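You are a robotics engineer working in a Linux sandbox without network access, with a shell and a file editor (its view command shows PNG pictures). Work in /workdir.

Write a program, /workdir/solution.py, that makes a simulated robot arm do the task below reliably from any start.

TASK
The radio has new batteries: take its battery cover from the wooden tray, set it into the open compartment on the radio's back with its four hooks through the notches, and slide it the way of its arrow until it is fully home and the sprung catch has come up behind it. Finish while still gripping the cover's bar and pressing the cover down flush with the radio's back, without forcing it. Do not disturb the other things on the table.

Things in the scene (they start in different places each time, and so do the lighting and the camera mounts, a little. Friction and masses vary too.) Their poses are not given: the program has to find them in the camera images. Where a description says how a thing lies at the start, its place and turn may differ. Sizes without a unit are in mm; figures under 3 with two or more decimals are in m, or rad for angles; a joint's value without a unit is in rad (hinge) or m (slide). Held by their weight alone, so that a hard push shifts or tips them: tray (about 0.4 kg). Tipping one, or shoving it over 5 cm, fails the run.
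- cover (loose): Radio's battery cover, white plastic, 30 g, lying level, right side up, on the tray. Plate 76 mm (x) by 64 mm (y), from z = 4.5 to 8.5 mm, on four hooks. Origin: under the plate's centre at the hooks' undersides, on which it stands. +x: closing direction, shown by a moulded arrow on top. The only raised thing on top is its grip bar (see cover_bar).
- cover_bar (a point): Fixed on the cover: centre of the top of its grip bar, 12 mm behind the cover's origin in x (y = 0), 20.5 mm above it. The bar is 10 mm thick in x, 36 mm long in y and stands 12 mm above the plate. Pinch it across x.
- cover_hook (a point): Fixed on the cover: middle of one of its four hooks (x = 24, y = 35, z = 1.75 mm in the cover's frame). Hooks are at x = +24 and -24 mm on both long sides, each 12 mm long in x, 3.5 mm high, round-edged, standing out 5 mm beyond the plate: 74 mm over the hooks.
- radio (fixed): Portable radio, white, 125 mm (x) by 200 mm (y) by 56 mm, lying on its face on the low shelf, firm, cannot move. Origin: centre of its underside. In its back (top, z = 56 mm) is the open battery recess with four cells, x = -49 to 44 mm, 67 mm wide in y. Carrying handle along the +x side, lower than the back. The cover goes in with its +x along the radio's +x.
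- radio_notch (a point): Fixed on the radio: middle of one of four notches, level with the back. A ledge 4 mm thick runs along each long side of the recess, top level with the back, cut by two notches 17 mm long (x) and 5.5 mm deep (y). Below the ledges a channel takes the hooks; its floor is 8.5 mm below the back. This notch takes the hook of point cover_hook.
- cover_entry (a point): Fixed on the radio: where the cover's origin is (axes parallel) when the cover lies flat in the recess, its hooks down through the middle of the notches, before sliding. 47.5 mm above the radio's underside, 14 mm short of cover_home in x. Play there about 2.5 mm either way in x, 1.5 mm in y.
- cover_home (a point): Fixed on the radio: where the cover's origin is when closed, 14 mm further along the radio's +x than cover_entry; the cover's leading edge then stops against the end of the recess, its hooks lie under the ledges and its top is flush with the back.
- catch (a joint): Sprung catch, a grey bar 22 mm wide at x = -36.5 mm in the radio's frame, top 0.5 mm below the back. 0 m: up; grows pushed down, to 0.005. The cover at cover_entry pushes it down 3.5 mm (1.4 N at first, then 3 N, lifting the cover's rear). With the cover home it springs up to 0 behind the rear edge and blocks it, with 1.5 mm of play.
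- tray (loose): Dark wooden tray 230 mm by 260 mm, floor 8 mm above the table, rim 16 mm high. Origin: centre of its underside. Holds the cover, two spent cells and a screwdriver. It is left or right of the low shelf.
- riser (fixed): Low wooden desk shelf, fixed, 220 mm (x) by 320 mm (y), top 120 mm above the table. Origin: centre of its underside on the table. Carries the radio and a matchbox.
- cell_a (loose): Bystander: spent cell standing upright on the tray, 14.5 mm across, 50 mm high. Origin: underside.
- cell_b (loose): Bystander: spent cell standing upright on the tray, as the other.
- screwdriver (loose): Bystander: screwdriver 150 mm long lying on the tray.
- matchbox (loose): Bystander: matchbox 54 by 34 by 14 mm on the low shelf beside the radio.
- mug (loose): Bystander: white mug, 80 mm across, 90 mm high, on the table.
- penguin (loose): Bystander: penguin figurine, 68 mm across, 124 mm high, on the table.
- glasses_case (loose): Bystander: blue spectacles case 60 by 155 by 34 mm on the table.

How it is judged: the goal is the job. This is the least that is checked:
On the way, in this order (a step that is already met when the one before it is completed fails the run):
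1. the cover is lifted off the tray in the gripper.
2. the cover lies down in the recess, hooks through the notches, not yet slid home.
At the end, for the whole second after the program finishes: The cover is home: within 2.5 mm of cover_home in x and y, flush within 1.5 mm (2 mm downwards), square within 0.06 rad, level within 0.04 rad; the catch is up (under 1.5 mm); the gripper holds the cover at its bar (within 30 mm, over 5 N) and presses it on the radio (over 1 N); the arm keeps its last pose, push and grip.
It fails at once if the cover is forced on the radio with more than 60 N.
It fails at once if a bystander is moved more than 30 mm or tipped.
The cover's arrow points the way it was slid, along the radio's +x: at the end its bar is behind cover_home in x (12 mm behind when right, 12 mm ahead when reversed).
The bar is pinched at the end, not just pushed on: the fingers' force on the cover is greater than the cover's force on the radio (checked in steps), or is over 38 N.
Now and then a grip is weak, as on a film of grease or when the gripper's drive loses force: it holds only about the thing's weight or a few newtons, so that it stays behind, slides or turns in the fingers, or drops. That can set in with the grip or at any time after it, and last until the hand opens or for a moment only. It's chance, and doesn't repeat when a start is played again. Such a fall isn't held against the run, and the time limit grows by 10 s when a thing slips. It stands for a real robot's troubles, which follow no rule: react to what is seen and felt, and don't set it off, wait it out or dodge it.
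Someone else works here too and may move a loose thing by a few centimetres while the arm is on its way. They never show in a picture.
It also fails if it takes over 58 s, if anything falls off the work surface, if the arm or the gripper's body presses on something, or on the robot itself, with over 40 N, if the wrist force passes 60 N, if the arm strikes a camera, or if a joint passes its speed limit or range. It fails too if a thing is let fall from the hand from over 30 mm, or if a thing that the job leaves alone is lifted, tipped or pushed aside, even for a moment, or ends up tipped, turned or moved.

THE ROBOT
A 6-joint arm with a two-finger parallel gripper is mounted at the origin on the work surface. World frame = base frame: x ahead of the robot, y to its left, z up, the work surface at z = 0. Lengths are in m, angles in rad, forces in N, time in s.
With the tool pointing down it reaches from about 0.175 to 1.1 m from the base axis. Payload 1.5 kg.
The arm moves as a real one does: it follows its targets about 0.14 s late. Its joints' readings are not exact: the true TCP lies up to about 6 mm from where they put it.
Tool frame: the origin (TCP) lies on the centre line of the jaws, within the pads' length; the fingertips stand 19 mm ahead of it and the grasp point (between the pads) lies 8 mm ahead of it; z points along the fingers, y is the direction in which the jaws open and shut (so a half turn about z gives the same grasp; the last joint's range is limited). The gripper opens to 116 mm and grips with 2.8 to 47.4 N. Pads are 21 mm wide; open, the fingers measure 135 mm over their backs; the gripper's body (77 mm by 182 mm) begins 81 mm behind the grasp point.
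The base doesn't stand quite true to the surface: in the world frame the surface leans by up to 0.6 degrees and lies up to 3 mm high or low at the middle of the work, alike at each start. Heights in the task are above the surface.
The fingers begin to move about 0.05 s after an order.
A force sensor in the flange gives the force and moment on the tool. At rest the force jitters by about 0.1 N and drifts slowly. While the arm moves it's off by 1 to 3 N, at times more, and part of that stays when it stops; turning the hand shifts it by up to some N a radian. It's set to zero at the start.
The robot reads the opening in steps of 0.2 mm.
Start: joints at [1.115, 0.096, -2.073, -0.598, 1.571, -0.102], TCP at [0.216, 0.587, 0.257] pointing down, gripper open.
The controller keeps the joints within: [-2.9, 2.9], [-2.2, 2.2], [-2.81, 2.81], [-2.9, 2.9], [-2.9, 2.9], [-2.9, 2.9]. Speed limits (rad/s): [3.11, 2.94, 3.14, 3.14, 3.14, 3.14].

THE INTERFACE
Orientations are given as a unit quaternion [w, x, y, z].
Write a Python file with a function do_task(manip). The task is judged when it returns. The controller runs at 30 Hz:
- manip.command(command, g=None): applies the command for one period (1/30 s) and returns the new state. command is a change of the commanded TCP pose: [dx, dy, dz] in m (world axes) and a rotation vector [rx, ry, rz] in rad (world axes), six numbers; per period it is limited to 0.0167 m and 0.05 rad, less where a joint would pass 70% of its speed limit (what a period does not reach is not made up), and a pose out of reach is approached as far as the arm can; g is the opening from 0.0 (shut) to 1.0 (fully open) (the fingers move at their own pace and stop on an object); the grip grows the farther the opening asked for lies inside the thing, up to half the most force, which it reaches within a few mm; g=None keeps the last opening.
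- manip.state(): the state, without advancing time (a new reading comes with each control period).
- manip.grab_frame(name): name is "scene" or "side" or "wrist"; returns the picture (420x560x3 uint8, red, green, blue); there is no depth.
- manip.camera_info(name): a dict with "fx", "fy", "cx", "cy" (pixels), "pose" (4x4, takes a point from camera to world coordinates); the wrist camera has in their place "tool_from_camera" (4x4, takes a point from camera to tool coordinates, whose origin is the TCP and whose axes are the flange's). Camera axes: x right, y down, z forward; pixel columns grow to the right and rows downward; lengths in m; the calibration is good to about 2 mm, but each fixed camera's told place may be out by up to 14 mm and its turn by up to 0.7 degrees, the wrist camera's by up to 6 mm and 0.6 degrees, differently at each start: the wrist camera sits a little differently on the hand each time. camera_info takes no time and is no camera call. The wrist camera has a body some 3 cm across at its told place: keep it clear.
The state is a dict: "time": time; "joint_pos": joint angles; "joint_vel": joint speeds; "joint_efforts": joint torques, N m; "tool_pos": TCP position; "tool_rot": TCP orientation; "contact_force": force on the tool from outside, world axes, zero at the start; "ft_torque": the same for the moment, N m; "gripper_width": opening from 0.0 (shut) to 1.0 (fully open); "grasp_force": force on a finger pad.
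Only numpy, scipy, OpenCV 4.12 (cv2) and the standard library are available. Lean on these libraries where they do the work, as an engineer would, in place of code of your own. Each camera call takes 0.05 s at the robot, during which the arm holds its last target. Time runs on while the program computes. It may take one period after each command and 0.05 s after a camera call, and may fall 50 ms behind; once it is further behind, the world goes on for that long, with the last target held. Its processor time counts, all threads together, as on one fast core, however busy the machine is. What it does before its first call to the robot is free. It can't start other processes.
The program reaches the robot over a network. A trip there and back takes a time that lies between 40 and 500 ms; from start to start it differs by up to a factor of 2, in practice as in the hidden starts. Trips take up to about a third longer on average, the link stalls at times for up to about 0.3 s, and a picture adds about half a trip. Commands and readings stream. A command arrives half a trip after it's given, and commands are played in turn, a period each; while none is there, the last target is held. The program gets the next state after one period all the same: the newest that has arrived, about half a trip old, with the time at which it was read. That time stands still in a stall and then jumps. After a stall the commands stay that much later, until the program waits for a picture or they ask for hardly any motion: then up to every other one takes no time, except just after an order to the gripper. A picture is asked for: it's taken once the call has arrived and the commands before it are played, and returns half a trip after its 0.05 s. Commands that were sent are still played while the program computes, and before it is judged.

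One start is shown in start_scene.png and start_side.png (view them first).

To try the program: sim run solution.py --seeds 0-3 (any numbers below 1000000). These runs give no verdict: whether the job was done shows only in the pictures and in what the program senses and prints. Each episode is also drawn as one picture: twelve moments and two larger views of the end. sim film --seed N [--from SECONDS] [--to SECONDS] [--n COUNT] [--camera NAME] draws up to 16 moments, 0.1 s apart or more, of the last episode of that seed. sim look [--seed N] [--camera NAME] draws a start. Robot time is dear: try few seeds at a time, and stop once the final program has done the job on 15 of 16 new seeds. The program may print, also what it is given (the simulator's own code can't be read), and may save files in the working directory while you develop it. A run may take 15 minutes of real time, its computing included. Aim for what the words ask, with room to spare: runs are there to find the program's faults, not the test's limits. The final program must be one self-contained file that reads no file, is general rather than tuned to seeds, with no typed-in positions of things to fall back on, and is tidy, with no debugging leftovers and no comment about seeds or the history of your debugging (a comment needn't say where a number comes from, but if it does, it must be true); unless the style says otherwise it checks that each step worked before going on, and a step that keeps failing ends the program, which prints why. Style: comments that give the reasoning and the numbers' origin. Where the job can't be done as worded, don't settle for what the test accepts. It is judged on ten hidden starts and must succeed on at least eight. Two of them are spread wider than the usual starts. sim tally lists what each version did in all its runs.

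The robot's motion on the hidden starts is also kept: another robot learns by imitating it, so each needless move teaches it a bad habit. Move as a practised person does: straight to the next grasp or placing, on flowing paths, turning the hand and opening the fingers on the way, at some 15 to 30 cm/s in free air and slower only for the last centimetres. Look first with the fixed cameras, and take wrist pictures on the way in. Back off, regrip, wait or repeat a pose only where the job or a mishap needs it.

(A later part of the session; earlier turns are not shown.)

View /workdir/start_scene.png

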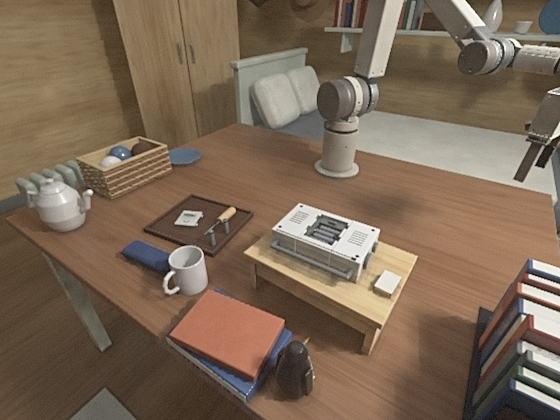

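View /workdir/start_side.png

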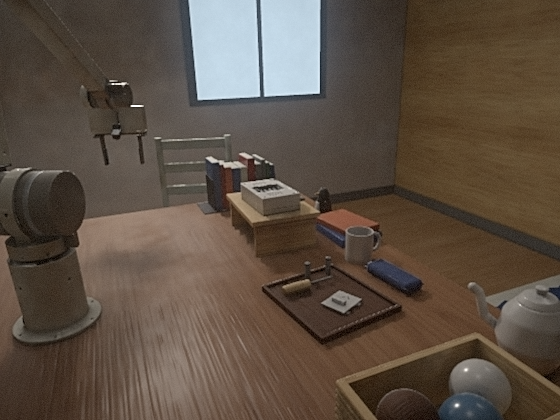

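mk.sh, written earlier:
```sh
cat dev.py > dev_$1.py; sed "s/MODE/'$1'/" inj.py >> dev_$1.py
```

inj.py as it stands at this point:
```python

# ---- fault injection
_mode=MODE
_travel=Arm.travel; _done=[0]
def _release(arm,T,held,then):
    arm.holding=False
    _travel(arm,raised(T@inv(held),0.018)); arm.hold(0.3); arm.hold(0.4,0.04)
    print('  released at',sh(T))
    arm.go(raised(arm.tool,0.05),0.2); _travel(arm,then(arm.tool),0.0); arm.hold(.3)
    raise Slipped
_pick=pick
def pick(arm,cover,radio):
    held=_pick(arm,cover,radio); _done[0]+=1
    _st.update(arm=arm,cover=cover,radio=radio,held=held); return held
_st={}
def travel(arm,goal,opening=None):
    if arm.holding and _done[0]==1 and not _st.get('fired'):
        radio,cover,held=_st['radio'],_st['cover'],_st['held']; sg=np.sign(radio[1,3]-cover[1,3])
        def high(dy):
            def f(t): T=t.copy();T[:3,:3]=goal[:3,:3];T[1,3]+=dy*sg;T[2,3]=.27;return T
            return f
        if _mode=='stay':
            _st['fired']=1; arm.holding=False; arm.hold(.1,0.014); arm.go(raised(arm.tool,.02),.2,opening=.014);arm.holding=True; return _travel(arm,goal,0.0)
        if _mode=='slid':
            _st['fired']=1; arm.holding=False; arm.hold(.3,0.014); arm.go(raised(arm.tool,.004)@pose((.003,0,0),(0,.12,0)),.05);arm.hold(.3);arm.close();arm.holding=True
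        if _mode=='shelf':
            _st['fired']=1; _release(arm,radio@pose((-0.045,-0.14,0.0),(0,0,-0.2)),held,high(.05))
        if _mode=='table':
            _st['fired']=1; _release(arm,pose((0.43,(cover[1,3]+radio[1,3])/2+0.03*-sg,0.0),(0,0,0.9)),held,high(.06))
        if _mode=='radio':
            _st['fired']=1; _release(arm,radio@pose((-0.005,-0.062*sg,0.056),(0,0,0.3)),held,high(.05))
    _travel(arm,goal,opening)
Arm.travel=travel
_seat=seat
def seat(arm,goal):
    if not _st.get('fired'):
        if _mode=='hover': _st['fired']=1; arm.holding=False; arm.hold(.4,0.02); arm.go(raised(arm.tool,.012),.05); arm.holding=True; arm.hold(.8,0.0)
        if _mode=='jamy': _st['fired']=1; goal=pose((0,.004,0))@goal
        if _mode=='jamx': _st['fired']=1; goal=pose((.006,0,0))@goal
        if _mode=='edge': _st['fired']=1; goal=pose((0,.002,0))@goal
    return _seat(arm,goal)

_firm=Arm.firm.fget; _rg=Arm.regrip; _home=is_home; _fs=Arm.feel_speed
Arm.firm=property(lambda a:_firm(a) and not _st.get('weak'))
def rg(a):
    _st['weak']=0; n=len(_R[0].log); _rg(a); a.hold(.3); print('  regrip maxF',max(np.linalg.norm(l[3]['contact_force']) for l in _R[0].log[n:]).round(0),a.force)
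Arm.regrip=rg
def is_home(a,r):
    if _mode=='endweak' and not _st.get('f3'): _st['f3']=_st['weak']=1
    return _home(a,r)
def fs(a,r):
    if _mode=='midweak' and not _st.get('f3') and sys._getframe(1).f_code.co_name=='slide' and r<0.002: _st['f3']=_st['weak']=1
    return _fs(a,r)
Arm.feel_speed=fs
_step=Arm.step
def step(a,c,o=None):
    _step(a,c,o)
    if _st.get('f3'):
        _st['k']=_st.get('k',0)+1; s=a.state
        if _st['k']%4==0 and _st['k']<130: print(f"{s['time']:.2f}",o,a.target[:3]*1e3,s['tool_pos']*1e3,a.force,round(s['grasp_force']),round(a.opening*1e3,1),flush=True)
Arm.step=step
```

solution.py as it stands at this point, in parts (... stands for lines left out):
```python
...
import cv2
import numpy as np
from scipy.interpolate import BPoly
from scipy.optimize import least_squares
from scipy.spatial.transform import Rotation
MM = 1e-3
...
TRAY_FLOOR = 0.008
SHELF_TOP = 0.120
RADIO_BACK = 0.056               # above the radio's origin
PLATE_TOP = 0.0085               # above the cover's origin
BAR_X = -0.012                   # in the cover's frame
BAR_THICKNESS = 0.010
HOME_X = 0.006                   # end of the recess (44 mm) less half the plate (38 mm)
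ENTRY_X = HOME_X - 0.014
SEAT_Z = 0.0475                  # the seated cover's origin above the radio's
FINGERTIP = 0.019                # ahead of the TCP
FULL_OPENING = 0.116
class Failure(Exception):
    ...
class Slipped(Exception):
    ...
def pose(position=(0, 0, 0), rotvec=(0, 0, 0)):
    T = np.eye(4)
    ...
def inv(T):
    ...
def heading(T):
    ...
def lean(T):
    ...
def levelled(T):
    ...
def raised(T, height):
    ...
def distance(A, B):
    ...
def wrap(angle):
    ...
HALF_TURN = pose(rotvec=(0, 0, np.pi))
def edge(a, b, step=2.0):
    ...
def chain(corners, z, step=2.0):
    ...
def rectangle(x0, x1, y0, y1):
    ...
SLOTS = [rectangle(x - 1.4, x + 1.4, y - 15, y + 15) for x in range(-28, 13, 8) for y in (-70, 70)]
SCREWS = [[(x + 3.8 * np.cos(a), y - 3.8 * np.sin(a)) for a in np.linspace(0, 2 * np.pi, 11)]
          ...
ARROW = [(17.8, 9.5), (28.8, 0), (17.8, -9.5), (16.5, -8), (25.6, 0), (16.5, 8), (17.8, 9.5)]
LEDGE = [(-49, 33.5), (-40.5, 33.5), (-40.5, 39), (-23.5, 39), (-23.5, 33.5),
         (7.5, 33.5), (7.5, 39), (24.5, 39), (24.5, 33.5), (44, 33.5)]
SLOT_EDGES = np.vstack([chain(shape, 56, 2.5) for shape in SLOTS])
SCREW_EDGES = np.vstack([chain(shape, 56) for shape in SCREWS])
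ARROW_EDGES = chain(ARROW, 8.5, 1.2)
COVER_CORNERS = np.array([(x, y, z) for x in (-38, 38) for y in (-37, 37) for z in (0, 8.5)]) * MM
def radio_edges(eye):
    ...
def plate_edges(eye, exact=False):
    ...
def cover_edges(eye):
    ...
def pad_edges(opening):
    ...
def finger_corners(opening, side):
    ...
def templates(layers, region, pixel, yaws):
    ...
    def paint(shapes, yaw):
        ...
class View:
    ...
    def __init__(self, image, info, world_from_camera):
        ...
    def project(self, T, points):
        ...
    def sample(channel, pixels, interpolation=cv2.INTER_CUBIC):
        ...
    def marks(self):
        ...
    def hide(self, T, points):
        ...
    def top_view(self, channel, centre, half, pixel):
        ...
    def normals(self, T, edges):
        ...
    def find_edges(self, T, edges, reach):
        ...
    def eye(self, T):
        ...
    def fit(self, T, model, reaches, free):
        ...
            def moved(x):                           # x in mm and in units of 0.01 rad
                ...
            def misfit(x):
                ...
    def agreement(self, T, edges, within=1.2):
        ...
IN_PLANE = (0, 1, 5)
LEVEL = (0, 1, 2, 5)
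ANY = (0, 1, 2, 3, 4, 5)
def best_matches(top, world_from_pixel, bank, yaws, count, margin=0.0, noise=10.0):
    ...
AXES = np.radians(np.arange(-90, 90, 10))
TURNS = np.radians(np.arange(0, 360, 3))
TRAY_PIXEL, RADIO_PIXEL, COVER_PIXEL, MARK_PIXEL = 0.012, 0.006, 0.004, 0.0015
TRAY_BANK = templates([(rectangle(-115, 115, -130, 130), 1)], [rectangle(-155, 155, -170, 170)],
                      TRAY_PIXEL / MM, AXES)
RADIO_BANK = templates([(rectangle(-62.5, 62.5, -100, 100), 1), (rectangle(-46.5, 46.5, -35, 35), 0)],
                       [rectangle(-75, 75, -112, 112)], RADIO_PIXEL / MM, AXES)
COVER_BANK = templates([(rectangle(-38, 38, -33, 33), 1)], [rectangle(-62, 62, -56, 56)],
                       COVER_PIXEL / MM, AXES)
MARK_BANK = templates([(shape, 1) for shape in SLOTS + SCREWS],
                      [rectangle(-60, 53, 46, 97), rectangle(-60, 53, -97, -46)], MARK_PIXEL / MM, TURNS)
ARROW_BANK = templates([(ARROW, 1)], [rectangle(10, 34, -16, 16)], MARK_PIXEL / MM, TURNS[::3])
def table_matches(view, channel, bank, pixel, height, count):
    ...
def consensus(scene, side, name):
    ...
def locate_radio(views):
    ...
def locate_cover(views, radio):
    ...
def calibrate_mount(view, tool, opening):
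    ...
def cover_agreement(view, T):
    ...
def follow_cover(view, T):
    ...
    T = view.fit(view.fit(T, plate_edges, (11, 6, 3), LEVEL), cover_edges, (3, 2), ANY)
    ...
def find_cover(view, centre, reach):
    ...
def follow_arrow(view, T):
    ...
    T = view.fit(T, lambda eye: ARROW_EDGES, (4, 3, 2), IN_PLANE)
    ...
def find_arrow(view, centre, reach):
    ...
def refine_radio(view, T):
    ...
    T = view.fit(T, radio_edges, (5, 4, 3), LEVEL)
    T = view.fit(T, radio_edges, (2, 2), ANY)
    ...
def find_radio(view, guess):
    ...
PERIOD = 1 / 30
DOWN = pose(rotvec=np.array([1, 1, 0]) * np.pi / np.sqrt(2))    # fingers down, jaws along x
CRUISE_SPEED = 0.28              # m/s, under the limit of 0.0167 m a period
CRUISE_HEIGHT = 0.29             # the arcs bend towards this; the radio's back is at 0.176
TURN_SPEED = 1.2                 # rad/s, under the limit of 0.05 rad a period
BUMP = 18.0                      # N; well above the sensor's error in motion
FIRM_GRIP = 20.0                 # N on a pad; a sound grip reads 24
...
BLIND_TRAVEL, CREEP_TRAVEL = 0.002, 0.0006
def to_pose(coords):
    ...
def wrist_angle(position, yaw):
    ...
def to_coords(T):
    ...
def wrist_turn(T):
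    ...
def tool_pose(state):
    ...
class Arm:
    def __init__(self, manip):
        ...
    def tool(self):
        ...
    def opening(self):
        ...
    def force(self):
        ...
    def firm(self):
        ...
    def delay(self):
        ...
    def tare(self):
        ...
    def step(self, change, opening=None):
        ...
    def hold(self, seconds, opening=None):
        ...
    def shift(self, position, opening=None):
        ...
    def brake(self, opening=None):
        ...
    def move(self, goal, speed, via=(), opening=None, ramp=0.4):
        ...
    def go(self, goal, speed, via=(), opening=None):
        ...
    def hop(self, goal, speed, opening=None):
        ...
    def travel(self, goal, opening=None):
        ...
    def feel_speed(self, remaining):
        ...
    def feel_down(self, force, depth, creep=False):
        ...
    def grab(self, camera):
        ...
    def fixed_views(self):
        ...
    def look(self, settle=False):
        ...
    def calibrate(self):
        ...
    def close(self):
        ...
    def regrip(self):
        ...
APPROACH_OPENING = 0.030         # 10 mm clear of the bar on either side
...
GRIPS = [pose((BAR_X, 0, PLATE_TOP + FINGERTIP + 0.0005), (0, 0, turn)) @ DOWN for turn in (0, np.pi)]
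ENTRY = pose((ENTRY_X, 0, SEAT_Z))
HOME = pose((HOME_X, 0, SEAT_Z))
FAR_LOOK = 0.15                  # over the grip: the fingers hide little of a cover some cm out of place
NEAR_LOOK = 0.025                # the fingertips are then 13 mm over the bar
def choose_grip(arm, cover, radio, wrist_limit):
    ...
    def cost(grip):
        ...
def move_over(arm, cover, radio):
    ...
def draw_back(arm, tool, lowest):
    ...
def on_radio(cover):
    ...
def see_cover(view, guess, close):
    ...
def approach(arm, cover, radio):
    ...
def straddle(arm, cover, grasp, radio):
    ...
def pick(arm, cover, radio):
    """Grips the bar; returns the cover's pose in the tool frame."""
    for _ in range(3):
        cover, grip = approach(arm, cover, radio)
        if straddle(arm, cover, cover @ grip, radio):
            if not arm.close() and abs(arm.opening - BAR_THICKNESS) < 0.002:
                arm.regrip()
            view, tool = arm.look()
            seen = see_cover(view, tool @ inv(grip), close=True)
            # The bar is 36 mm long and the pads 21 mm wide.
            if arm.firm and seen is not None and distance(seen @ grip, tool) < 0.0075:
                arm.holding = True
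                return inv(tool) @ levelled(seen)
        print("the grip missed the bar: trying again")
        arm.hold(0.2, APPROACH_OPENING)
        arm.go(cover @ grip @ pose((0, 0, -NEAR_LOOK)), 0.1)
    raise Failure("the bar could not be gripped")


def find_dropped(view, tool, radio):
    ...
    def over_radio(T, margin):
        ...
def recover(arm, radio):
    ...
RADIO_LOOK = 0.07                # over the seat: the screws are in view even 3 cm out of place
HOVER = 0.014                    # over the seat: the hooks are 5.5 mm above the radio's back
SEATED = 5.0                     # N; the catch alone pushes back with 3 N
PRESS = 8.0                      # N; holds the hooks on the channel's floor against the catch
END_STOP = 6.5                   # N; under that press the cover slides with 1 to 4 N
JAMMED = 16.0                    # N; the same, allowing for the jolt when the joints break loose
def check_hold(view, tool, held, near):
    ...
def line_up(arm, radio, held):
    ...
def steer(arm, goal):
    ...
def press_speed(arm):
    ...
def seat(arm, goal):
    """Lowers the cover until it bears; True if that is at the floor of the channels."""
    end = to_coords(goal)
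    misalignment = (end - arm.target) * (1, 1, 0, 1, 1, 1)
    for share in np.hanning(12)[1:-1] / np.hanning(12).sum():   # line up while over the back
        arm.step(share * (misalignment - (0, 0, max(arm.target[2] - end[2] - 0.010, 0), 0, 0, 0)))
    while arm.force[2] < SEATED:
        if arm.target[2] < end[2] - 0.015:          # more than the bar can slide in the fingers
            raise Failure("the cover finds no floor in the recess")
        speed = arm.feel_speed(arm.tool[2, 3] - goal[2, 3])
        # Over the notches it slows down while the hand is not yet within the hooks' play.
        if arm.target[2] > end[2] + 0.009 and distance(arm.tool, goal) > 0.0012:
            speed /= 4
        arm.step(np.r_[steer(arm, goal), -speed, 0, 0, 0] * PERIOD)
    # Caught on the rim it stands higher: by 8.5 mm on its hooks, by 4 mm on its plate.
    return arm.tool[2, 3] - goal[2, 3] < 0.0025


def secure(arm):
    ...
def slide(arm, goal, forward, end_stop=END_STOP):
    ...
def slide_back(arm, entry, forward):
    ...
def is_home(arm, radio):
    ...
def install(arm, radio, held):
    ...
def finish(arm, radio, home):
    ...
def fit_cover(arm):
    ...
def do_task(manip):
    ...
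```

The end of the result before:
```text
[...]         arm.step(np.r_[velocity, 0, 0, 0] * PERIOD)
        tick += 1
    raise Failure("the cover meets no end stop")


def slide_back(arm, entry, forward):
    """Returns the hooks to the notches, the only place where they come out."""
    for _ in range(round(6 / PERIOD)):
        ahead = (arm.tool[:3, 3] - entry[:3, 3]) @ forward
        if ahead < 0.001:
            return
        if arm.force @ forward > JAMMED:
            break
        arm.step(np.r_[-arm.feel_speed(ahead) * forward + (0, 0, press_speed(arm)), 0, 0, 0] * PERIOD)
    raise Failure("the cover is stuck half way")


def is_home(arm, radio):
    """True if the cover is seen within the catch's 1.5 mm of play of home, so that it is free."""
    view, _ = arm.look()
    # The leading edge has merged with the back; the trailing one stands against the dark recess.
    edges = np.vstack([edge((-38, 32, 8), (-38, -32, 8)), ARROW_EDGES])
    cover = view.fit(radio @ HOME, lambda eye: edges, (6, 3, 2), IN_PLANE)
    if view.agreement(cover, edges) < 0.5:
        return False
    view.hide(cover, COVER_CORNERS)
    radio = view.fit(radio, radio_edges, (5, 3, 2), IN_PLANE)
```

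```bash
cd /workdir && sed -n 1000,1060p solution.py; cat ed.py mk.sh; cat pl.py; sim tally
```

```text
    radio = view.fit(radio, radio_edges, (5, 3, 2), IN_PLANE)
    x, y, _ = (inv(radio @ HOME) @ cover)[:3, 3]
    return abs(x) < 0.0012 and abs(y) < 0.0024      # the recess leaves only 1.5 mm sideways


def install(arm, radio, held):
    """Seats the cover and slides it home, backing out and looking again if it catches."""
    for _ in range(4):
        radio, held = line_up(arm, radio, held)
        entry, home = radio @ ENTRY @ inv(held), radio @ HOME @ inv(held)
        if not seat(arm, entry):
            print("the cover caught on the rim of the recess")
        elif slide(arm, home, radio[:3, 0]) > 0.003:
            print("the cover jammed under the ledges")
            slide_back(arm, entry, radio[:3, 0])
        else:
            return finish(arm, radio, home)
        arm.go(raised(entry, HOVER), 0.03)
    raise Failure("the cover does not go in")


def finish(arm, radio, home):
    """Checks the closed cover. The catch may be up by now, so the only way left is onwards."""
    for _ in range(3):
        closed = is_home(arm, radio)
        if closed and arm.firm:
            return secure(arm)
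        if not closed:
            print("the cover is not yet home: pushing on")
        slide(arm, home, radio[:3, 0], END_STOP if closed else JAMMED)
    raise Failure("the cover is not home with a firm grip on it")


# ---------------------------------------------------------------- the job

def fit_cover(arm):
    views = arm.fixed_views()
    arm.calibrate()
    radio = locate_radio(views)
    cover = locate_cover(views, radio)
    move_over(arm, cover, radio)
    for _ in range(4):
        held = pick(arm, cover, radio)
        try:
            # A cover that has dropped into the recess need not be lifted out again.
            if not (on_radio(cover) and (arm.tool @ held)[2, 3] < SHELF_TOP + RADIO_BACK - 0.003):
                arm.travel(raised(radio @ ENTRY @ inv(held), RADIO_LOOK))
            install(arm, radio, held)
            return
        except Slipped:
            cover = recover(arm, radio)
    raise Failure("the cover keeps slipping out of the fingers")


def do_task(manip):
    try:
        fit_cover(Arm(manip))
        print("the cover is home")
    except Failure as reason:
        print(f"stopped: {reason}")
s=open('solution.py').read()
def rep(a,b):
    global s
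    assert s.count(a)==1,(a,s.count(a)); s=s.replace(a,b)
def between(a,b,new):
    global s
    i=s.index(a); j=s.index(b,i); s=s[:i]+new+s[j:]
def save():
    open('solution.py','w').write(s); open('dev.py','w').write(s+open('tail.py').read())
cat dev.py > dev_$1.py; sed "s/MODE/'$1'/" inj.py >> dev_$1.py
import pickle,sys,numpy as np
np.set_printoptions(precision=2,suppress=True,linewidth=200)
pics,log,info=pickle.load(open(f'd/r_{sys.argv[1]}.pkl','rb'))
a,b,k=float(sys.argv[2]),float(sys.argv[3]),int(sys.argv[4])
for p,c,g,s in log[::k]:
    if a<=s['time']<=b: print(f"{s['time']:.2f}",p*1e3,s['tool_pos']*1e3,s['contact_force'],s['ft_torque'],round(s['grasp_force'],1),round(s['gripper_width']*116,1))
versions 1-15: 45 runs
version 16, dev_table.py: 1 runs, on seeds 3; peak wrist force 2 N, highest fall 7 mm, largest shift of a thing to be left alone 0 mm
version 17, dev_table.py: 1 runs, on seeds 3; peak wrist force 21 N, highest fall 10 mm, largest shift of a thing to be left alone 0 mm
version 18, dev_shelf.py: 1 runs, on seeds 10; peak wrist force 73 N, highest fall 0 mm, largest shift of a thing to be left alone 0 mm
version 19, dev_hover.py: 1 runs, on seeds 2; peak wrist force 30 N, highest fall 4 mm, largest shift of a thing to be left alone 0 mm
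version 20, dev_edge.py: 1 runs, on seeds 6; peak wrist force 24 N, highest fall 0 mm, largest shift of a thing to be left alone 0 mm
version 21, dev_jamx.py: 1 runs, on seeds 5; peak wrist force 32 N, highest fall 0 mm, largest shift of a thing to be left alone 0 mm
version 22, dev_stuck.py: 1 runs, on seeds 5; peak wrist force 60 N, highest fall 0 mm, largest shift of a thing to be left alone 0 mm
version 23, dev_endweak.py: 2 runs, on seeds 5-6; peak wrist force 61 N, highest fall 0 mm, largest shift of a thing to be left alone 0 mm
version 24, dev_midweak.py: 1 runs, on seeds 11; peak wrist force 61 N, highest fall 0 mm, largest shift of a thing to be left alone 0 mm
version 25, dev_endweak.py: 1 runs, on seeds 6; peak wrist force 61 N, highest fall 0 mm, largest shift of a thing to be left alone 0 mm
version 26, dev_endweak.py: 1 runs, on seeds 6; peak wrist force 23 N, highest fall 0 mm, largest shift of a thing to be left alone 0 mm
version 27, dev_midweak.py: 1 runs, on seeds 11; peak wrist force 35 N, highest fall 0 mm, largest shift of a thing to be left alone 0 mm
The program as it stands hasn't run.
```

```bash
cd /workdir && sim run solution.py --seeds 2000-2003 2>&1 | tail -40
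```

```text
seed 2000: ran (20.72 s, 0.68 s of it while the program computed)
  peaks (forces smoothed over 0.04 s; joint_speed as a share of its limit): {'wrist_N': 20.68, 'joint_speed': 0.25}
  printed:
    the cover is home
seed 2001: ran (19.75 s, 0.73 s of it while the program computed)
  peaks (forces smoothed over 0.04 s; joint_speed as a share of its limit): {'wrist_N': 19.1, 'joint_speed': 0.23}
  printed:
    the cover is home
seed 2002: ran (18.42 s, 0.72 s of it while the program computed)
  peaks (forces smoothed over 0.04 s; joint_speed as a share of its limit): {'wrist_N': 22.26, 'joint_speed': 0.31}
  printed:
    the cover is home
seed 2003: ran (21.19 s, 0.71 s of it while the program computed)
  peaks (forces smoothed over 0.04 s; joint_speed as a share of its limit): {'wrist_N': 17.44, 'joint_speed': 0.34}
  printed:
    the cover is home
seed 2000 drawn, picture: /workdir/pics/film_62_2000.png
seed 2001 drawn, picture: /workdir/pics/film_62_2001.png
seed 2002 drawn, picture: /workdir/pics/film_62_2002.png
seed 2003 drawn, picture: /workdir/pics/film_62_2003.png
4 run
```

View /workdir/pics/film_62_2000.png

```bash
cd /workdir && sim run solution.py --seeds 2004-2009 2>&1 | tail -60
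```

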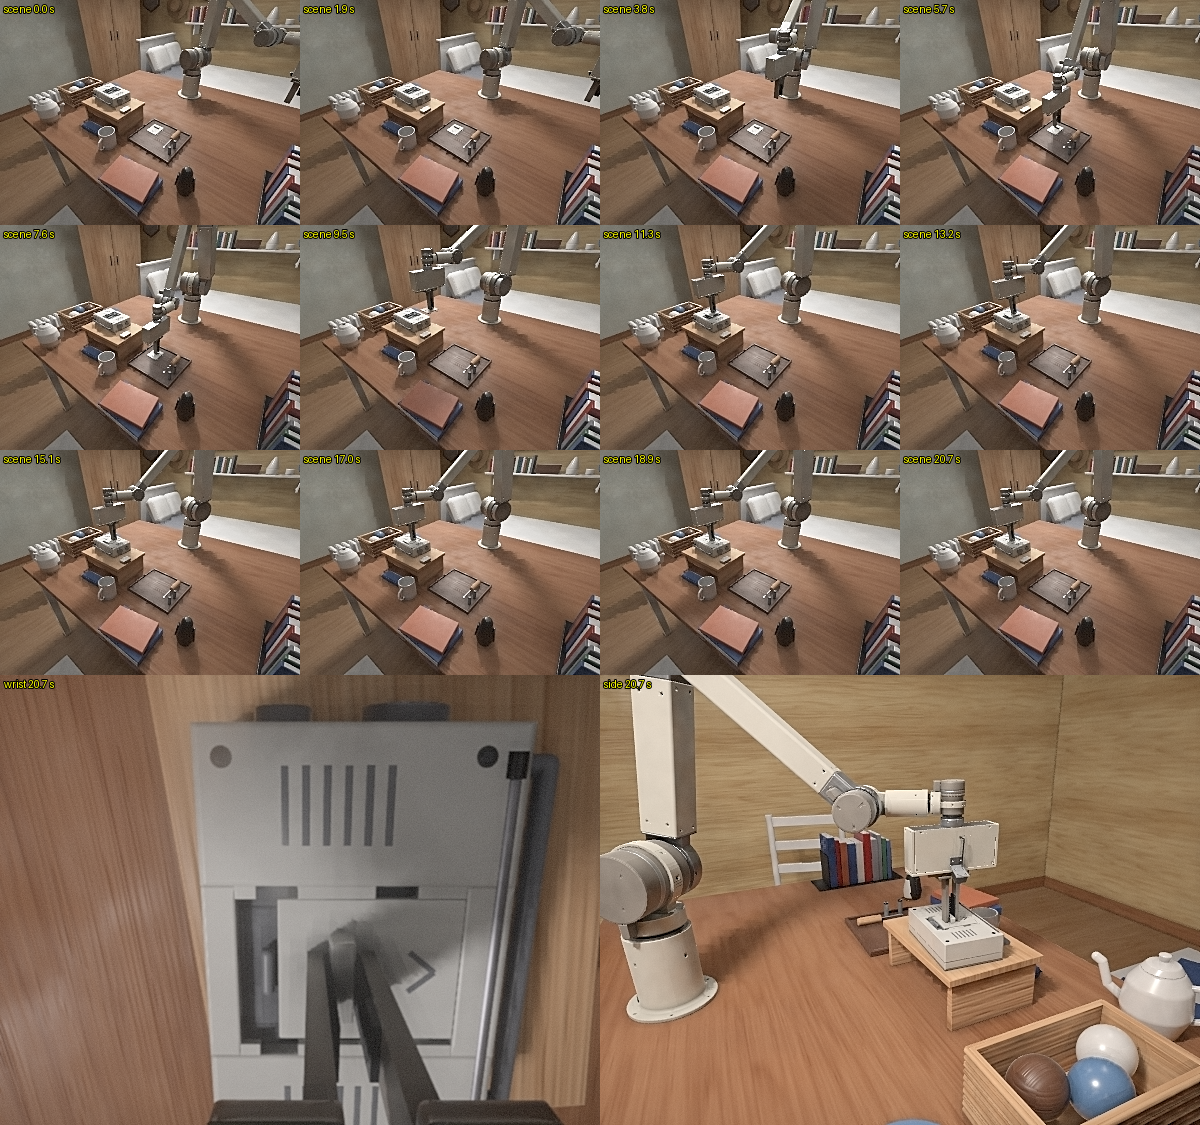

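```text
seed 2004: ran (19.61 s, 0.74 s of it while the program computed)
  peaks (forces smoothed over 0.04 s; joint_speed as a share of its limit): {'wrist_N': 19.96, 'joint_speed': 0.33}
  printed:
    the cover is home
seed 2005: ran (23.81 s, 0.71 s of it while the program computed)
  peaks (forces smoothed over 0.04 s; joint_speed as a share of its limit): {'wrist_N': 19.99, 'joint_speed': 0.25}
  printed:
    the grip missed the bar: trying again
    the cover is home
seed 2006: ran (22.94 s, 0.7 s of it while the program computed)
  peaks (forces smoothed over 0.04 s; joint_speed as a share of its limit): {'wrist_N': 19.71, 'joint_speed': 0.3}
  printed:
    the cover is home
seed 2007: ran (20.52 s, 0.66 s of it while the program computed)
  peaks (forces smoothed over 0.04 s; joint_speed as a share of its limit): {'wrist_N': 22.74, 'joint_speed': 0.35}
  printed:
    the cover is home
seed 2008: ran (21.45 s, 0.82 s of it while the program computed)
  peaks (forces smoothed over 0.04 s; joint_speed as a share of its limit): {'wrist_N': 23.57, 'joint_speed': 0.32}
  printed:
    the cover is home
seed 2009: ran (19.82 s, 0.62 s of it while the program computed)
  peaks (forces smoothed over 0.04 s; joint_speed as a share of its limit): {'wrist_N': 19.13, 'joint_speed': 0.26}
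  printed:
    the cover is home
seed 2004 drawn, picture: /workdir/pics/film_68_2004.png
seed 2005 drawn, picture: /workdir/pics/film_68_2005.png
seed 2006 drawn, picture: /workdir/pics/film_68_2006.png
seed 2007 drawn, picture: /workdir/pics/film_68_2007.png
seed 2008 drawn, picture: /workdir/pics/film_68_2008.png
seed 2009 drawn, picture: /workdir/pics/film_68_2009.png
6 run
```

```bash
cd /workdir && sim film --seed 2005 --from 4 --to 11.5 --n 16 --camera wrist; sim tally | tail -2
```

```text
picture: /workdir/pics/part_0_2005.png
version 27, dev_midweak.py: 1 runs, on seeds 11; peak wrist force 35 N, highest fall 0 mm, largest shift of a thing to be left alone 0 mm
version 28, solution.py as it stands: 10 runs, on seeds 2000-2009; peak wrist force 24 N, highest fall 0 mm, largest shift of a thing to be left alone 0 mm
```

View /workdir/pics/part_0_2005.png

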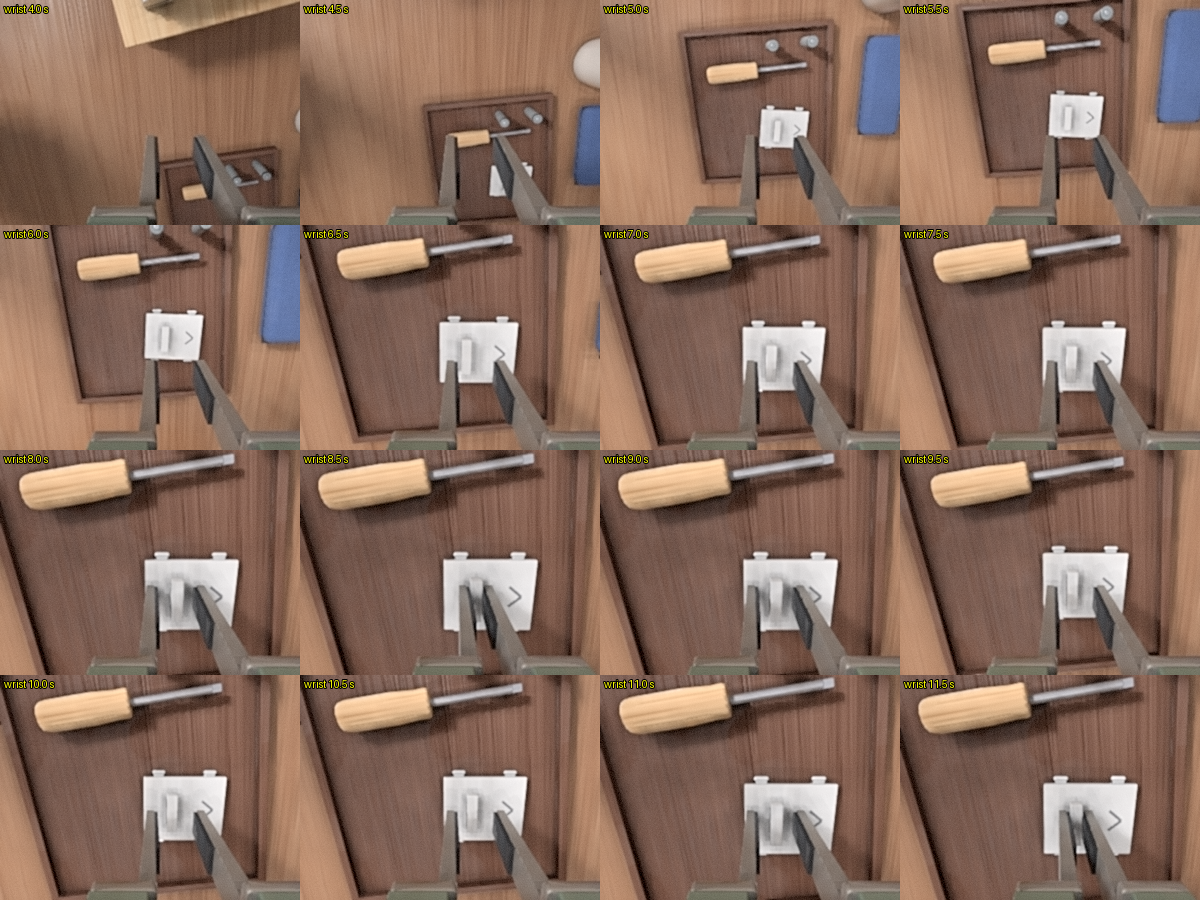

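```bash
cd /workdir && cat tail.py; python3 -c "
from ed import *; save()"; sim run dev.py --seeds 2005 2>&1 | tail -20
```

```text


import pickle,sys
np.set_printoptions(precision=2,suppress=True,linewidth=170)
def sh(T): return 'None' if T is None else f"{(T[:3,3]*1e3).round(2)} {np.degrees(Rotation.from_matrix(T[:3,:3]).as_rotvec()).round(2)}"
_do=do_task; _R=[None]; _A=[None]
def _trace(name,fmt):
    f=globals()[name]
    def g(*a,**k):
        n=len(_R[0].log); r=f(*a,**k); L=_R[0].log[n:]
        if isinstance(a[0],Arm): _A[0]=a[0]
        F=max([np.linalg.norm(l[3]['contact_force']) for l in L],default=0)
        print(f"  [{_R[0].m.state()['time']:.1f}] {name} maxF {F:.0f}",fmt(a,r)); return r
    globals()[name]=g
_trace('see_cover',lambda a,r:sh(r)+(f" ag {cover_agreement(a[0],r):.2f} moved {distance(r,a[1])*1e3:.1f}" if r is not None else ''))
_trace('pick',lambda a,r:f"off {(r@GRIPS[0])[:3,3]*1e3} F {a[0].force} grip {a[0].state['grasp_force']:.0f} q6 {a[0].state['joint_pos'][5]:.2f} delay {a[0].delay:.2f}")
_trace('line_up',lambda a,r:sh(r[0])+f" coarse err {distance(a[1],r[0])*1e3:.0f} res {(inv(r[0]@ENTRY)@a[0].tool@r[1])[:3,3]*1e3}")
_trace('seat',lambda a,r:f"{r} {(a[0].tool-a[1])[:3,3]*1e3} F {a[0].force}")
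_trace('slide',lambda a,r:f"{r*1e3:.2f} {(a[0].tool-a[1])[:3,3]*1e3} F {a[0].force}")
_trace('is_home',lambda a,r:f"{r} F {a[0].force} grip {a[0].state['grasp_force']:.0f}")
_trace('recover',lambda a,r:sh(r))
class Rec:
    def __init__(s,m): s.m=m; s.log=[]; s.pics=[]; s.p=m.state()['tool_pos'].copy()
    def state(s): return s.m.state()
    def camera_info(s,n): return s.m.camera_info(n)
    def command(s,c,g=None):
        r=s.m.command(c,g); s.p=s.p+c[:3]; s.log.append((s.p,np.array(c),g,r)); return r
    def grab_frame(s,n):
        im=s.m.grab_frame(n); s.pics.append((n,im,s.m.state(),len(s.log))); return im
def do_task(m):
    r=_R[0]=Rec(m)
    try:
        _do(r)
        for _ in range(20): r.command(np.zeros(6))
        print('  after',_A[0] and r.state()['contact_force']-_A[0].force_zero)
    finally:
        n=int(abs(m.camera_info('scene')['pose'][0,3])*1e9)%1000000
        pickle.dump((r.pics,r.log,{c:m.camera_info(c) for c in('scene','side','wrist')}),open(f'/workdir/d/r_{n}.pkl','wb')); print('ID',n)
seed 2005: ran (21.31 s, 0.72 s of it while the program computed)
  peaks (forces smoothed over 0.04 s; joint_speed as a share of its limit): {'wrist_N': 19.66, 'joint_speed': 0.25}
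  printed:
      [5.5] see_cover maxF 0 [ 615.14 -308.82   11.43] [ 0.26 -0.79 -2.27] ag 1.00 moved 19.5
      [7.0] see_cover maxF 0 [ 613.38 -310.24    9.56] [ 0.03 -0.15 -2.55] ag 1.00 moved 2.3
      [8.7] see_cover maxF 0 [ 612.8  -310.41    9.4 ] [ 0.07 -0.18 -2.64] ag 1.00 moved 1.0
      [8.7] pick maxF 2 off [-0.93 -0.28  0.74] F [-0.37  0.44 -0.42] grip 24 q6 -2.10 delay 0.32
      [13.2] line_up maxF 1 [495.62 227.26 120.71] [ 0.   0.  11.5] coarse err 13 res [ 1.85  1.72 17.25]
      [15.7] seat maxF 6 True [0.31 0.07 1.91] F [-1.33 -0.96  5.99]
      [18.9] slide maxF 15 0.22 [-0.28  0.28  1.79] F [-6.92 -1.47 12.8 ]
      [19.2] is_home maxF 0 True F [-10.02  -1.75  15.71] grip 24
    the cover is home
      after [-10.66  -2.23  16.26]
    ID 181664
seed 2005 drawn, picture: /workdir/pics/film_69_2005.png
1 run
```

```bash
cd /tmp/bash_jobs.*/ && for d in $(ls -tr); do grep -hE "^seed [0-9]+: ran|pick maxF|seat maxF|line_up maxF| slide maxF" $d/stdout 2>/dev/null | cut -c1-150; done | tail -230
```

```bash
ls -d /tmp/bash_jobs*; ls /tmp/bash_jobs.$UID | wc -l; grep -rl "seat maxF" /tmp/bash_jobs* /workdir --include='*' 2>/dev/null | head; ls -lt /workdir/d | head -40
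```

```text
/tmp/bash_jobs.1000
1
total 142176
-rw-r--r-- 1 agent agent  6684155 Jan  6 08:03 r_181664.pkl
-rw-r--r-- 1 agent agent  6774632 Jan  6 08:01 r_484625.pkl
-rw-r--r-- 1 agent agent  7529100 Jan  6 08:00 r_2379.pkl
-rw-r--r-- 1 agent agent  7464159 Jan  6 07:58 r_994497.pkl
-rw-r--r-- 1 agent agent  9574958 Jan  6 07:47 r_924173.pkl
-rw-r--r-- 1 agent agent  9693157 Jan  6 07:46 r_541327.pkl
-rw-r--r-- 1 agent agent  6687857 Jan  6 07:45 r_613174.pkl
-rw-r--r-- 1 agent agent 11814317 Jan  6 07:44 r_42091.pkl
-rw-r--r-- 1 agent agent  6693628 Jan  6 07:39 r_358433.pkl
-rw-r--r-- 1 agent agent  6689235 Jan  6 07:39 r_581180.pkl
-rw-r--r-- 1 agent agent  8176713 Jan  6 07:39 r_980512.pkl
-rw-r--r-- 1 agent agent  6677987 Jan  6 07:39 r_893644.pkl
-rw-r--r-- 1 agent agent  7418763 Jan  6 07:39 r_192189.pkl
-rw-r--r-- 1 agent agent      256 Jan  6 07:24 T0.npy
-rw-r--r-- 1 agent agent  6547670 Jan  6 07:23 p9.pkl
-rw-r--r-- 1 agent agent  6547670 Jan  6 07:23 p0.pkl
-rw-r--r-- 1 agent agent  6547670 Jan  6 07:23 p1.pkl
-rw-r--r-- 1 agent agent  1412555 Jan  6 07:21 a14.pkl
-rw-r--r-- 1 agent agent  1412555 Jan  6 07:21 a15.pkl
-rw-r--r-- 1 agent agent  1412555 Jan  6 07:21 a13.pkl
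-rw-r--r-- 1 agent agent  1412555 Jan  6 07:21 a12.pkl
-rw-r--r-- 1 agent agent  1412555 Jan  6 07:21 a11.pkl
-rw-r--r-- 1 agent agent  1412555 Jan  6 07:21 a10.pkl
-rw-r--r-- 1 agent agent  1412555 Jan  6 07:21 a9.pkl
-rw-r--r-- 1 agent agent  1412555 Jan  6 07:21 a7.pkl
-rw-r--r-- 1 agent agent  1412555 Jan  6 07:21 a8.pkl
-rw-r--r-- 1 agent agent  1412555 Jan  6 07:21 a6.pkl
-rw-r--r-- 1 agent agent  1412555 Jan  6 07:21 a4.pkl
-rw-r--r-- 1 agent agent  1412555 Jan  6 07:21 a3.pkl
-rw-r--r-- 1 agent agent  1412555 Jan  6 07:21 a2.pkl
-rw-r--r-- 1 agent agent  1412555 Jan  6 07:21 a5.pkl
-rw-r--r-- 1 agent agent  2118451 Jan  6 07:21 a0.pkl
-rw-r--r-- 1 agent agent  2118451 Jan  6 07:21 a1.pkl
```

```bash
cd /workdir && cat > seatz.py <<'E'
import pickle,glob,os,numpy as np
from solution import *
np.set_printoptions(precision=2,suppress=True,linewidth=200)
for f in sorted(glob.glob('d/r_*.pkl'),key=os.path.getmtime):
  try:
    pics,log,info=pickle.load(open(f,'rb'))
    if len(pics) not in(9,10): print(f,'npics',len(pics)); continue
    V=[View(p[1],info[p[0]],info[p[0]]['pose']) for p in pics[:2]]
    radio=locate_radio(V); cover=locate_cover(V,radio)
    wi=info['wrist']; s=pics[2][2]
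    mount=calibrate_mount(View(pics[2][1],wi,tool_pose(s)@wi['tool_from_camera']),tool_pose(s),s['gripper_width']*FULL_OPENING)
    def W(i):
        s=pics[i][2]; t=tool_pose(s); v=View(pics[i][1],wi,t@mount)
        for sd in(1,-1): v.hide(t,finger_corners(s['gripper_width']*FULL_OPENING,sd))
        return v,t
    cover=see_cover(W(3)[0],cover,False); c4=see_cover(W(4)[0],cover,True); v,t=W(5); cover=see_cover(v,c4,True)
    held=inv(t)@levelled(cover)
    v,t=W(6); v.hide(t@held,COVER_CORNERS); r6=find_radio(v,radio)
    v,t=W(7); v.hide(t@held,COVER_CORNERS); r7=refine_radio(v,r6); radio=levelled(r7@ENTRY)@inv(ENTRY)
    goal=radio@ENTRY@inv(held)
    L=log[pics[7][3]:]; f0=pics[7][2]['contact_force']
    k=next(i for i,l in enumerate(L) if (l[3]['contact_force']-f0)[2]>5)
    v,t=W(len(pics)-1); v.hide(t@held,COVER_CORNERS); r8=refine_radio(v,radio)
    print(f,'seat %.2f end %.2f'%((L[k][3]['tool_pos'][2]-goal[2,3])*1e3,(L[-1][3]['tool_pos'][2]-goal[2,3])*1e3),'held',(inv(held)[2,3]*1e3).round(2),'radio z',np.array([(r@ENTRY)[2,3] for r in(r6,r7,r8) if r is not None])*1e3,'mount',(mount-wi['tool_from_camera'])[:3,3]*1e3)
  except Exception as e: print(f,'ERR',repr(e))
E
python3 seatz.py
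```

```text
d/r_192189.pkl ERR LinAlgError('0-dimensional array given. Array must be at least two-dimensional')
d/r_893644.pkl ERR ValueError('matmul: Input operand 0 does not have enough dimensions (has 0, gufunc core with signature (n?,k),(k,m?)->(n?,m?) requires 1)')
d/r_980512.pkl npics 11
d/r_581180.pkl ERR ValueError('matmul: Input operand 0 does not have enough dimensions (has 0, gufunc core with signature (n?,k),(k,m?)->(n?,m?) requires 1)')
d/r_358433.pkl ERR ValueError('matmul: Input operand 0 does not have enough dimensions (has 0, gufunc core with signature (n?,k),(k,m?)->(n?,m?) requires 1)')
d/r_42091.pkl npics 16
d/r_613174.pkl ERR ValueError('matmul: Input operand 0 does not have enough dimensions (has 0, gufunc core with signature (n?,k),(k,m?)->(n?,m?) requires 1)')
d/r_541327.pkl npics 13
d/r_924173.pkl npics 13
d/r_994497.pkl ERR ValueError('matmul: Input operand 0 does not have enough dimensions (has 0, gufunc core with signature (n?,k),(k,m?)->(n?,m?) requires 1)')
d/r_2379.pkl ERR ValueError('matmul: Input operand 0 does not have enough dimensions (has 0, gufunc core with signature (n?,k),(k,m?)->(n?,m?) requires 1)')
d/r_484625.pkl ERR ValueError('matmul: Input operand 0 does not have enough dimensions (has 0, gufunc core with signature (n?,k),(k,m?)->(n?,m?) requires 1)')
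d/r_181664.pkl ERR ValueError('matmul: Input operand 0 does not have enough dimensions (has 0, gufunc core with signature (n?,k),(k,m?)->(n?,m?) requires 1)')
```

```bash
cd /workdir && sed -i 's/r7=refine_radio(v,r6);/r7=find_radio(v,r6);/; s/c4=see_cover(W(4)\[0\],cover,True)/c4=see_cover(W(4)[0],cover,False)/; s/except Exception as e: print(f,.ERR.,repr(e))/except Exception as e:\n    import traceback; print(f,traceback.format_exc()[-400:])/; s/if len(pics) not in(9,10)/if len(pics)<9/' seatz.py && python3 seatz.py
```

```text
d/r_192189.pkl S); r7=find_radio(v,r6); radio=levelled(r7@ENTRY)@inv(ENTRY)
                                               ~~~~~~~~~~^^^^^^
  File "/workdir/solution.py", line 463, in find_radio
    top, grid = view.top_view(view.marks(), guess[:3, 3] + (0, 0, RADIO_BACK), (0.06 + margin,) * 2, MARK_PIXEL)
                                            ~~~~~^^^^^^^
TypeError: 'NoneType' object is not subscriptable

d/r_893644.pkl seat 1.00 end 0.69 held 28.42 radio z [165.34 168.21 168.46] mount [-0.26  2.62  5.25]
d/r_980512.pkl ^^^^^
  File "/workdir/solution.py", line 744, in see_cover
    follow, find = (follow_arrow, find_arrow) if on_radio(guess) else (follow_cover, find_cover)
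                                                 ~~~~~~~~^^^^^^^
  File "/workdir/solution.py", line 739, in on_radio
    return cover[2, 3] > SHELF_TOP + RADIO_BACK / 2
           ~~~~~^^^^^^
TypeError: 'NoneType' object is not subscriptable

d/r_581180.pkl seat -0.88 end -1.09 held 28.43 radio z [168.45 170.88 169.64] mount [3.01 5.38 0.68]
d/r_358433.pkl seat 0.12 end -0.09 held 28.5 radio z [168.64 168.95 168.7 ] mount [-0.83 -2.06  5.06]
d/r_42091.pkl ost recent call last):
  File "/workdir/seatz.py", line 19, in <module>
    v,t=W(7); v.hide(t@held,COVER_CORNERS); r7=find_radio(v,r6); radio=levelled(r7@ENTRY)@inv(ENTRY)
                                                                                ~~^~~~~~
ValueError: matmul: Input operand 0 does not have enough dimensions (has 0, gufunc core with signature (n?,k),(k,m?)->(n?,m?) requires 1)

d/r_613174.pkl seat 4.99 end 4.43 held 28.85 radio z [165.8  168.52 168.56] mount [2.   5.24 4.46]
d/r_541327.pkl S); r7=find_radio(v,r6); radio=levelled(r7@ENTRY)@inv(ENTRY)
                                               ~~~~~~~~~~^^^^^^
  File "/workdir/solution.py", line 463, in find_radio
    top, grid = view.top_view(view.marks(), guess[:3, 3] + (0, 0, RADIO_BACK), (0.06 + margin,) * 2, MARK_PIXEL)
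                                            ~~~~~^^^^^^^
TypeError: 'NoneType' object is not subscriptable

d/r_924173.pkl seat -0.54 end -0.77 held 29.2 radio z [169.61 169.71 169.3 ] mount [ 3.7  -1.27  3.01]
d/r_994497.pkl seat 1.69 end 0.56 held 29.52 radio z [171.14 168.21 167.77] mount [-4.8  -1.32  1.  ]
d/r_2379.pkl seat -0.14 end 2.56 held 28.9 radio z [169.06 170.22 169.49] mount [-0.24 -0.56  7.95]
d/r_484625.pkl seat 0.73 end 2.88 held 28.79 radio z [170.43 169.4  169.63] mount [ 3.99 -2.37  1.96]
d/r_181664.pkl seat 1.84 end 1.68 held 28.75 radio z [169.57 168.28 169.11] mount [-2.6  -3.03  3.48]
```

```bash
cd /workdir && cat inj.py && python3 - <<'E'
from ed import *
rep('''    """Lowers the cover until it bears; True if that is at the floor of the channels."""''',
    '''    """Lowers the cover until it bears; returns how far above goal that is."""''')
rep('''    # Caught on the rim it stands higher: by 8.5 mm on its hooks, by 4 mm on its plate.
    return arm.tool[2, 3] - goal[2, 3] < 0.0025
''','''    return arm.tool[2, 3] - goal[2, 3]
''')
rep('''    for _ in range(4):
        radio, held = line_up(arm, radio, held)''','''    # Caught on the rim the cover stands higher: by 4 mm on its plate, by 8.5 mm on its hooks.
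    # The camera's heights are up to 2 mm out, and alike at each look. So after the first try
    # only the hooks are judged by height: a caught plate also shows as a jam in the slide.
    for too_high in (0.003, 0.006, 0.006, 0.006):
        radio, held = line_up(arm, radio, held)''')
rep("        if not seat(arm, entry):","        if seat(arm, entry) > too_high:")
rep('''            if not arm.close() and abs(arm.opening - BAR_THICKNESS) < 0.002:
                arm.regrip()
            view, tool = arm.look()
''','''            arm.close()
            view, tool = arm.look()
            if not arm.firm and abs(arm.opening - BAR_THICKNESS) < 0.002:
                arm.regrip()
                view, tool = arm.look()
''')
save()
E
```

```text

# ---- fault injection
_mode=MODE
_travel=Arm.travel; _done=[0]
def _release(arm,T,held,then):
    arm.holding=False
    _travel(arm,raised(T@inv(held),0.018)); arm.hold(0.3); arm.hold(0.4,0.04)
    print('  released at',sh(T))
    arm.go(raised(arm.tool,0.05),0.2); _travel(arm,then(arm.tool),0.0); arm.hold(.3)
    raise Slipped
_pick=pick
def pick(arm,cover,radio):
    held=_pick(arm,cover,radio); _done[0]+=1
    _st.update(arm=arm,cover=cover,radio=radio,held=held); return held
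_st={}
def travel(arm,goal,opening=None):
    if arm.holding and _done[0]==1 and not _st.get('fired'):
        radio,cover,held=_st['radio'],_st['cover'],_st['held']; sg=np.sign(radio[1,3]-cover[1,3])
        def high(dy):
            def f(t): T=t.copy();T[:3,:3]=goal[:3,:3];T[1,3]+=dy*sg;T[2,3]=.27;return T
            return f
        if _mode=='stay':
            _st['fired']=1; arm.holding=False; arm.hold(.1,0.014); arm.go(raised(arm.tool,.02),.2,opening=.014);arm.holding=True; return _travel(arm,goal,0.0)
        if _mode=='slid':
            _st['fired']=1; arm.holding=False; arm.hold(.3,0.014); arm.go(raised(arm.tool,.004)@pose((.003,0,0),(0,.12,0)),.05);arm.hold(.3);arm.close();arm.holding=True
        if _mode=='shelf':
            _st['fired']=1; _release(arm,radio@pose((-0.045,-0.14,0.0),(0,0,-0.2)),held,high(.05))
        if _mode=='table':
            _st['fired']=1; _release(arm,pose((0.43,(cover[1,3]+radio[1,3])/2+0.03*-sg,0.0),(0,0,0.9)),held,high(.06))
        if _mode=='radio':
            _st['fired']=1; _release(arm,radio@pose((-0.005,-0.062*sg,0.056),(0,0,0.3)),held,high(.05))
    _travel(arm,goal,opening)
Arm.travel=travel
_seat=seat
def seat(arm,goal):
    if not _st.get('fired'):
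        if _mode=='hover': _st['fired']=1; arm.holding=False; arm.hold(.4,0.02); arm.go(raised(arm.tool,.012),.05); arm.holding=True; arm.hold(.8,0.0)
        if _mode=='jamy': _st['fired']=1; goal=pose((0,.004,0))@goal
        if _mode=='jamx': _st['fired']=1; goal=pose((.006,0,0))@goal
        if _mode=='edge': _st['fired']=1; goal=pose((0,.002,0))@goal
    return _seat(arm,goal)

_firm=Arm.firm.fget; _rg=Arm.regrip; _home=is_home; _fs=Arm.feel_speed
Arm.firm=property(lambda a:_firm(a) and not _st.get('weak'))
def rg(a):
    _st['weak']=0; n=len(_R[0].log); _rg(a); a.hold(.3); print('  regrip maxF',max(np.linalg.norm(l[3]['contact_force']) for l in _R[0].log[n:]).round(0),a.force)
Arm.regrip=rg
def is_home(a,r):
    if _mode=='endweak' and not _st.get('f3'): _st['f3']=_st['weak']=1
    return _home(a,r)
def fs(a,r):
    if _mode=='midweak' and not _st.get('f3') and sys._getframe(1).f_code.co_name=='slide' and r<0.002: _st['f3']=_st['weak']=1
    return _fs(a,r)
Arm.feel_speed=fs
_step=Arm.step
def step(a,c,o=None):
    _step(a,c,o)
    if _st.get('f3'):
        _st['k']=_st.get('k',0)+1; s=a.state
        if _st['k']%4==0 and _st['k']<130: print(f"{s['time']:.2f}",o,a.target[:3]*1e3,s['tool_pos']*1e3,a.force,round(s['grasp_force']),round(a.opening*1e3,1),flush=True)
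Arm.step=step
```

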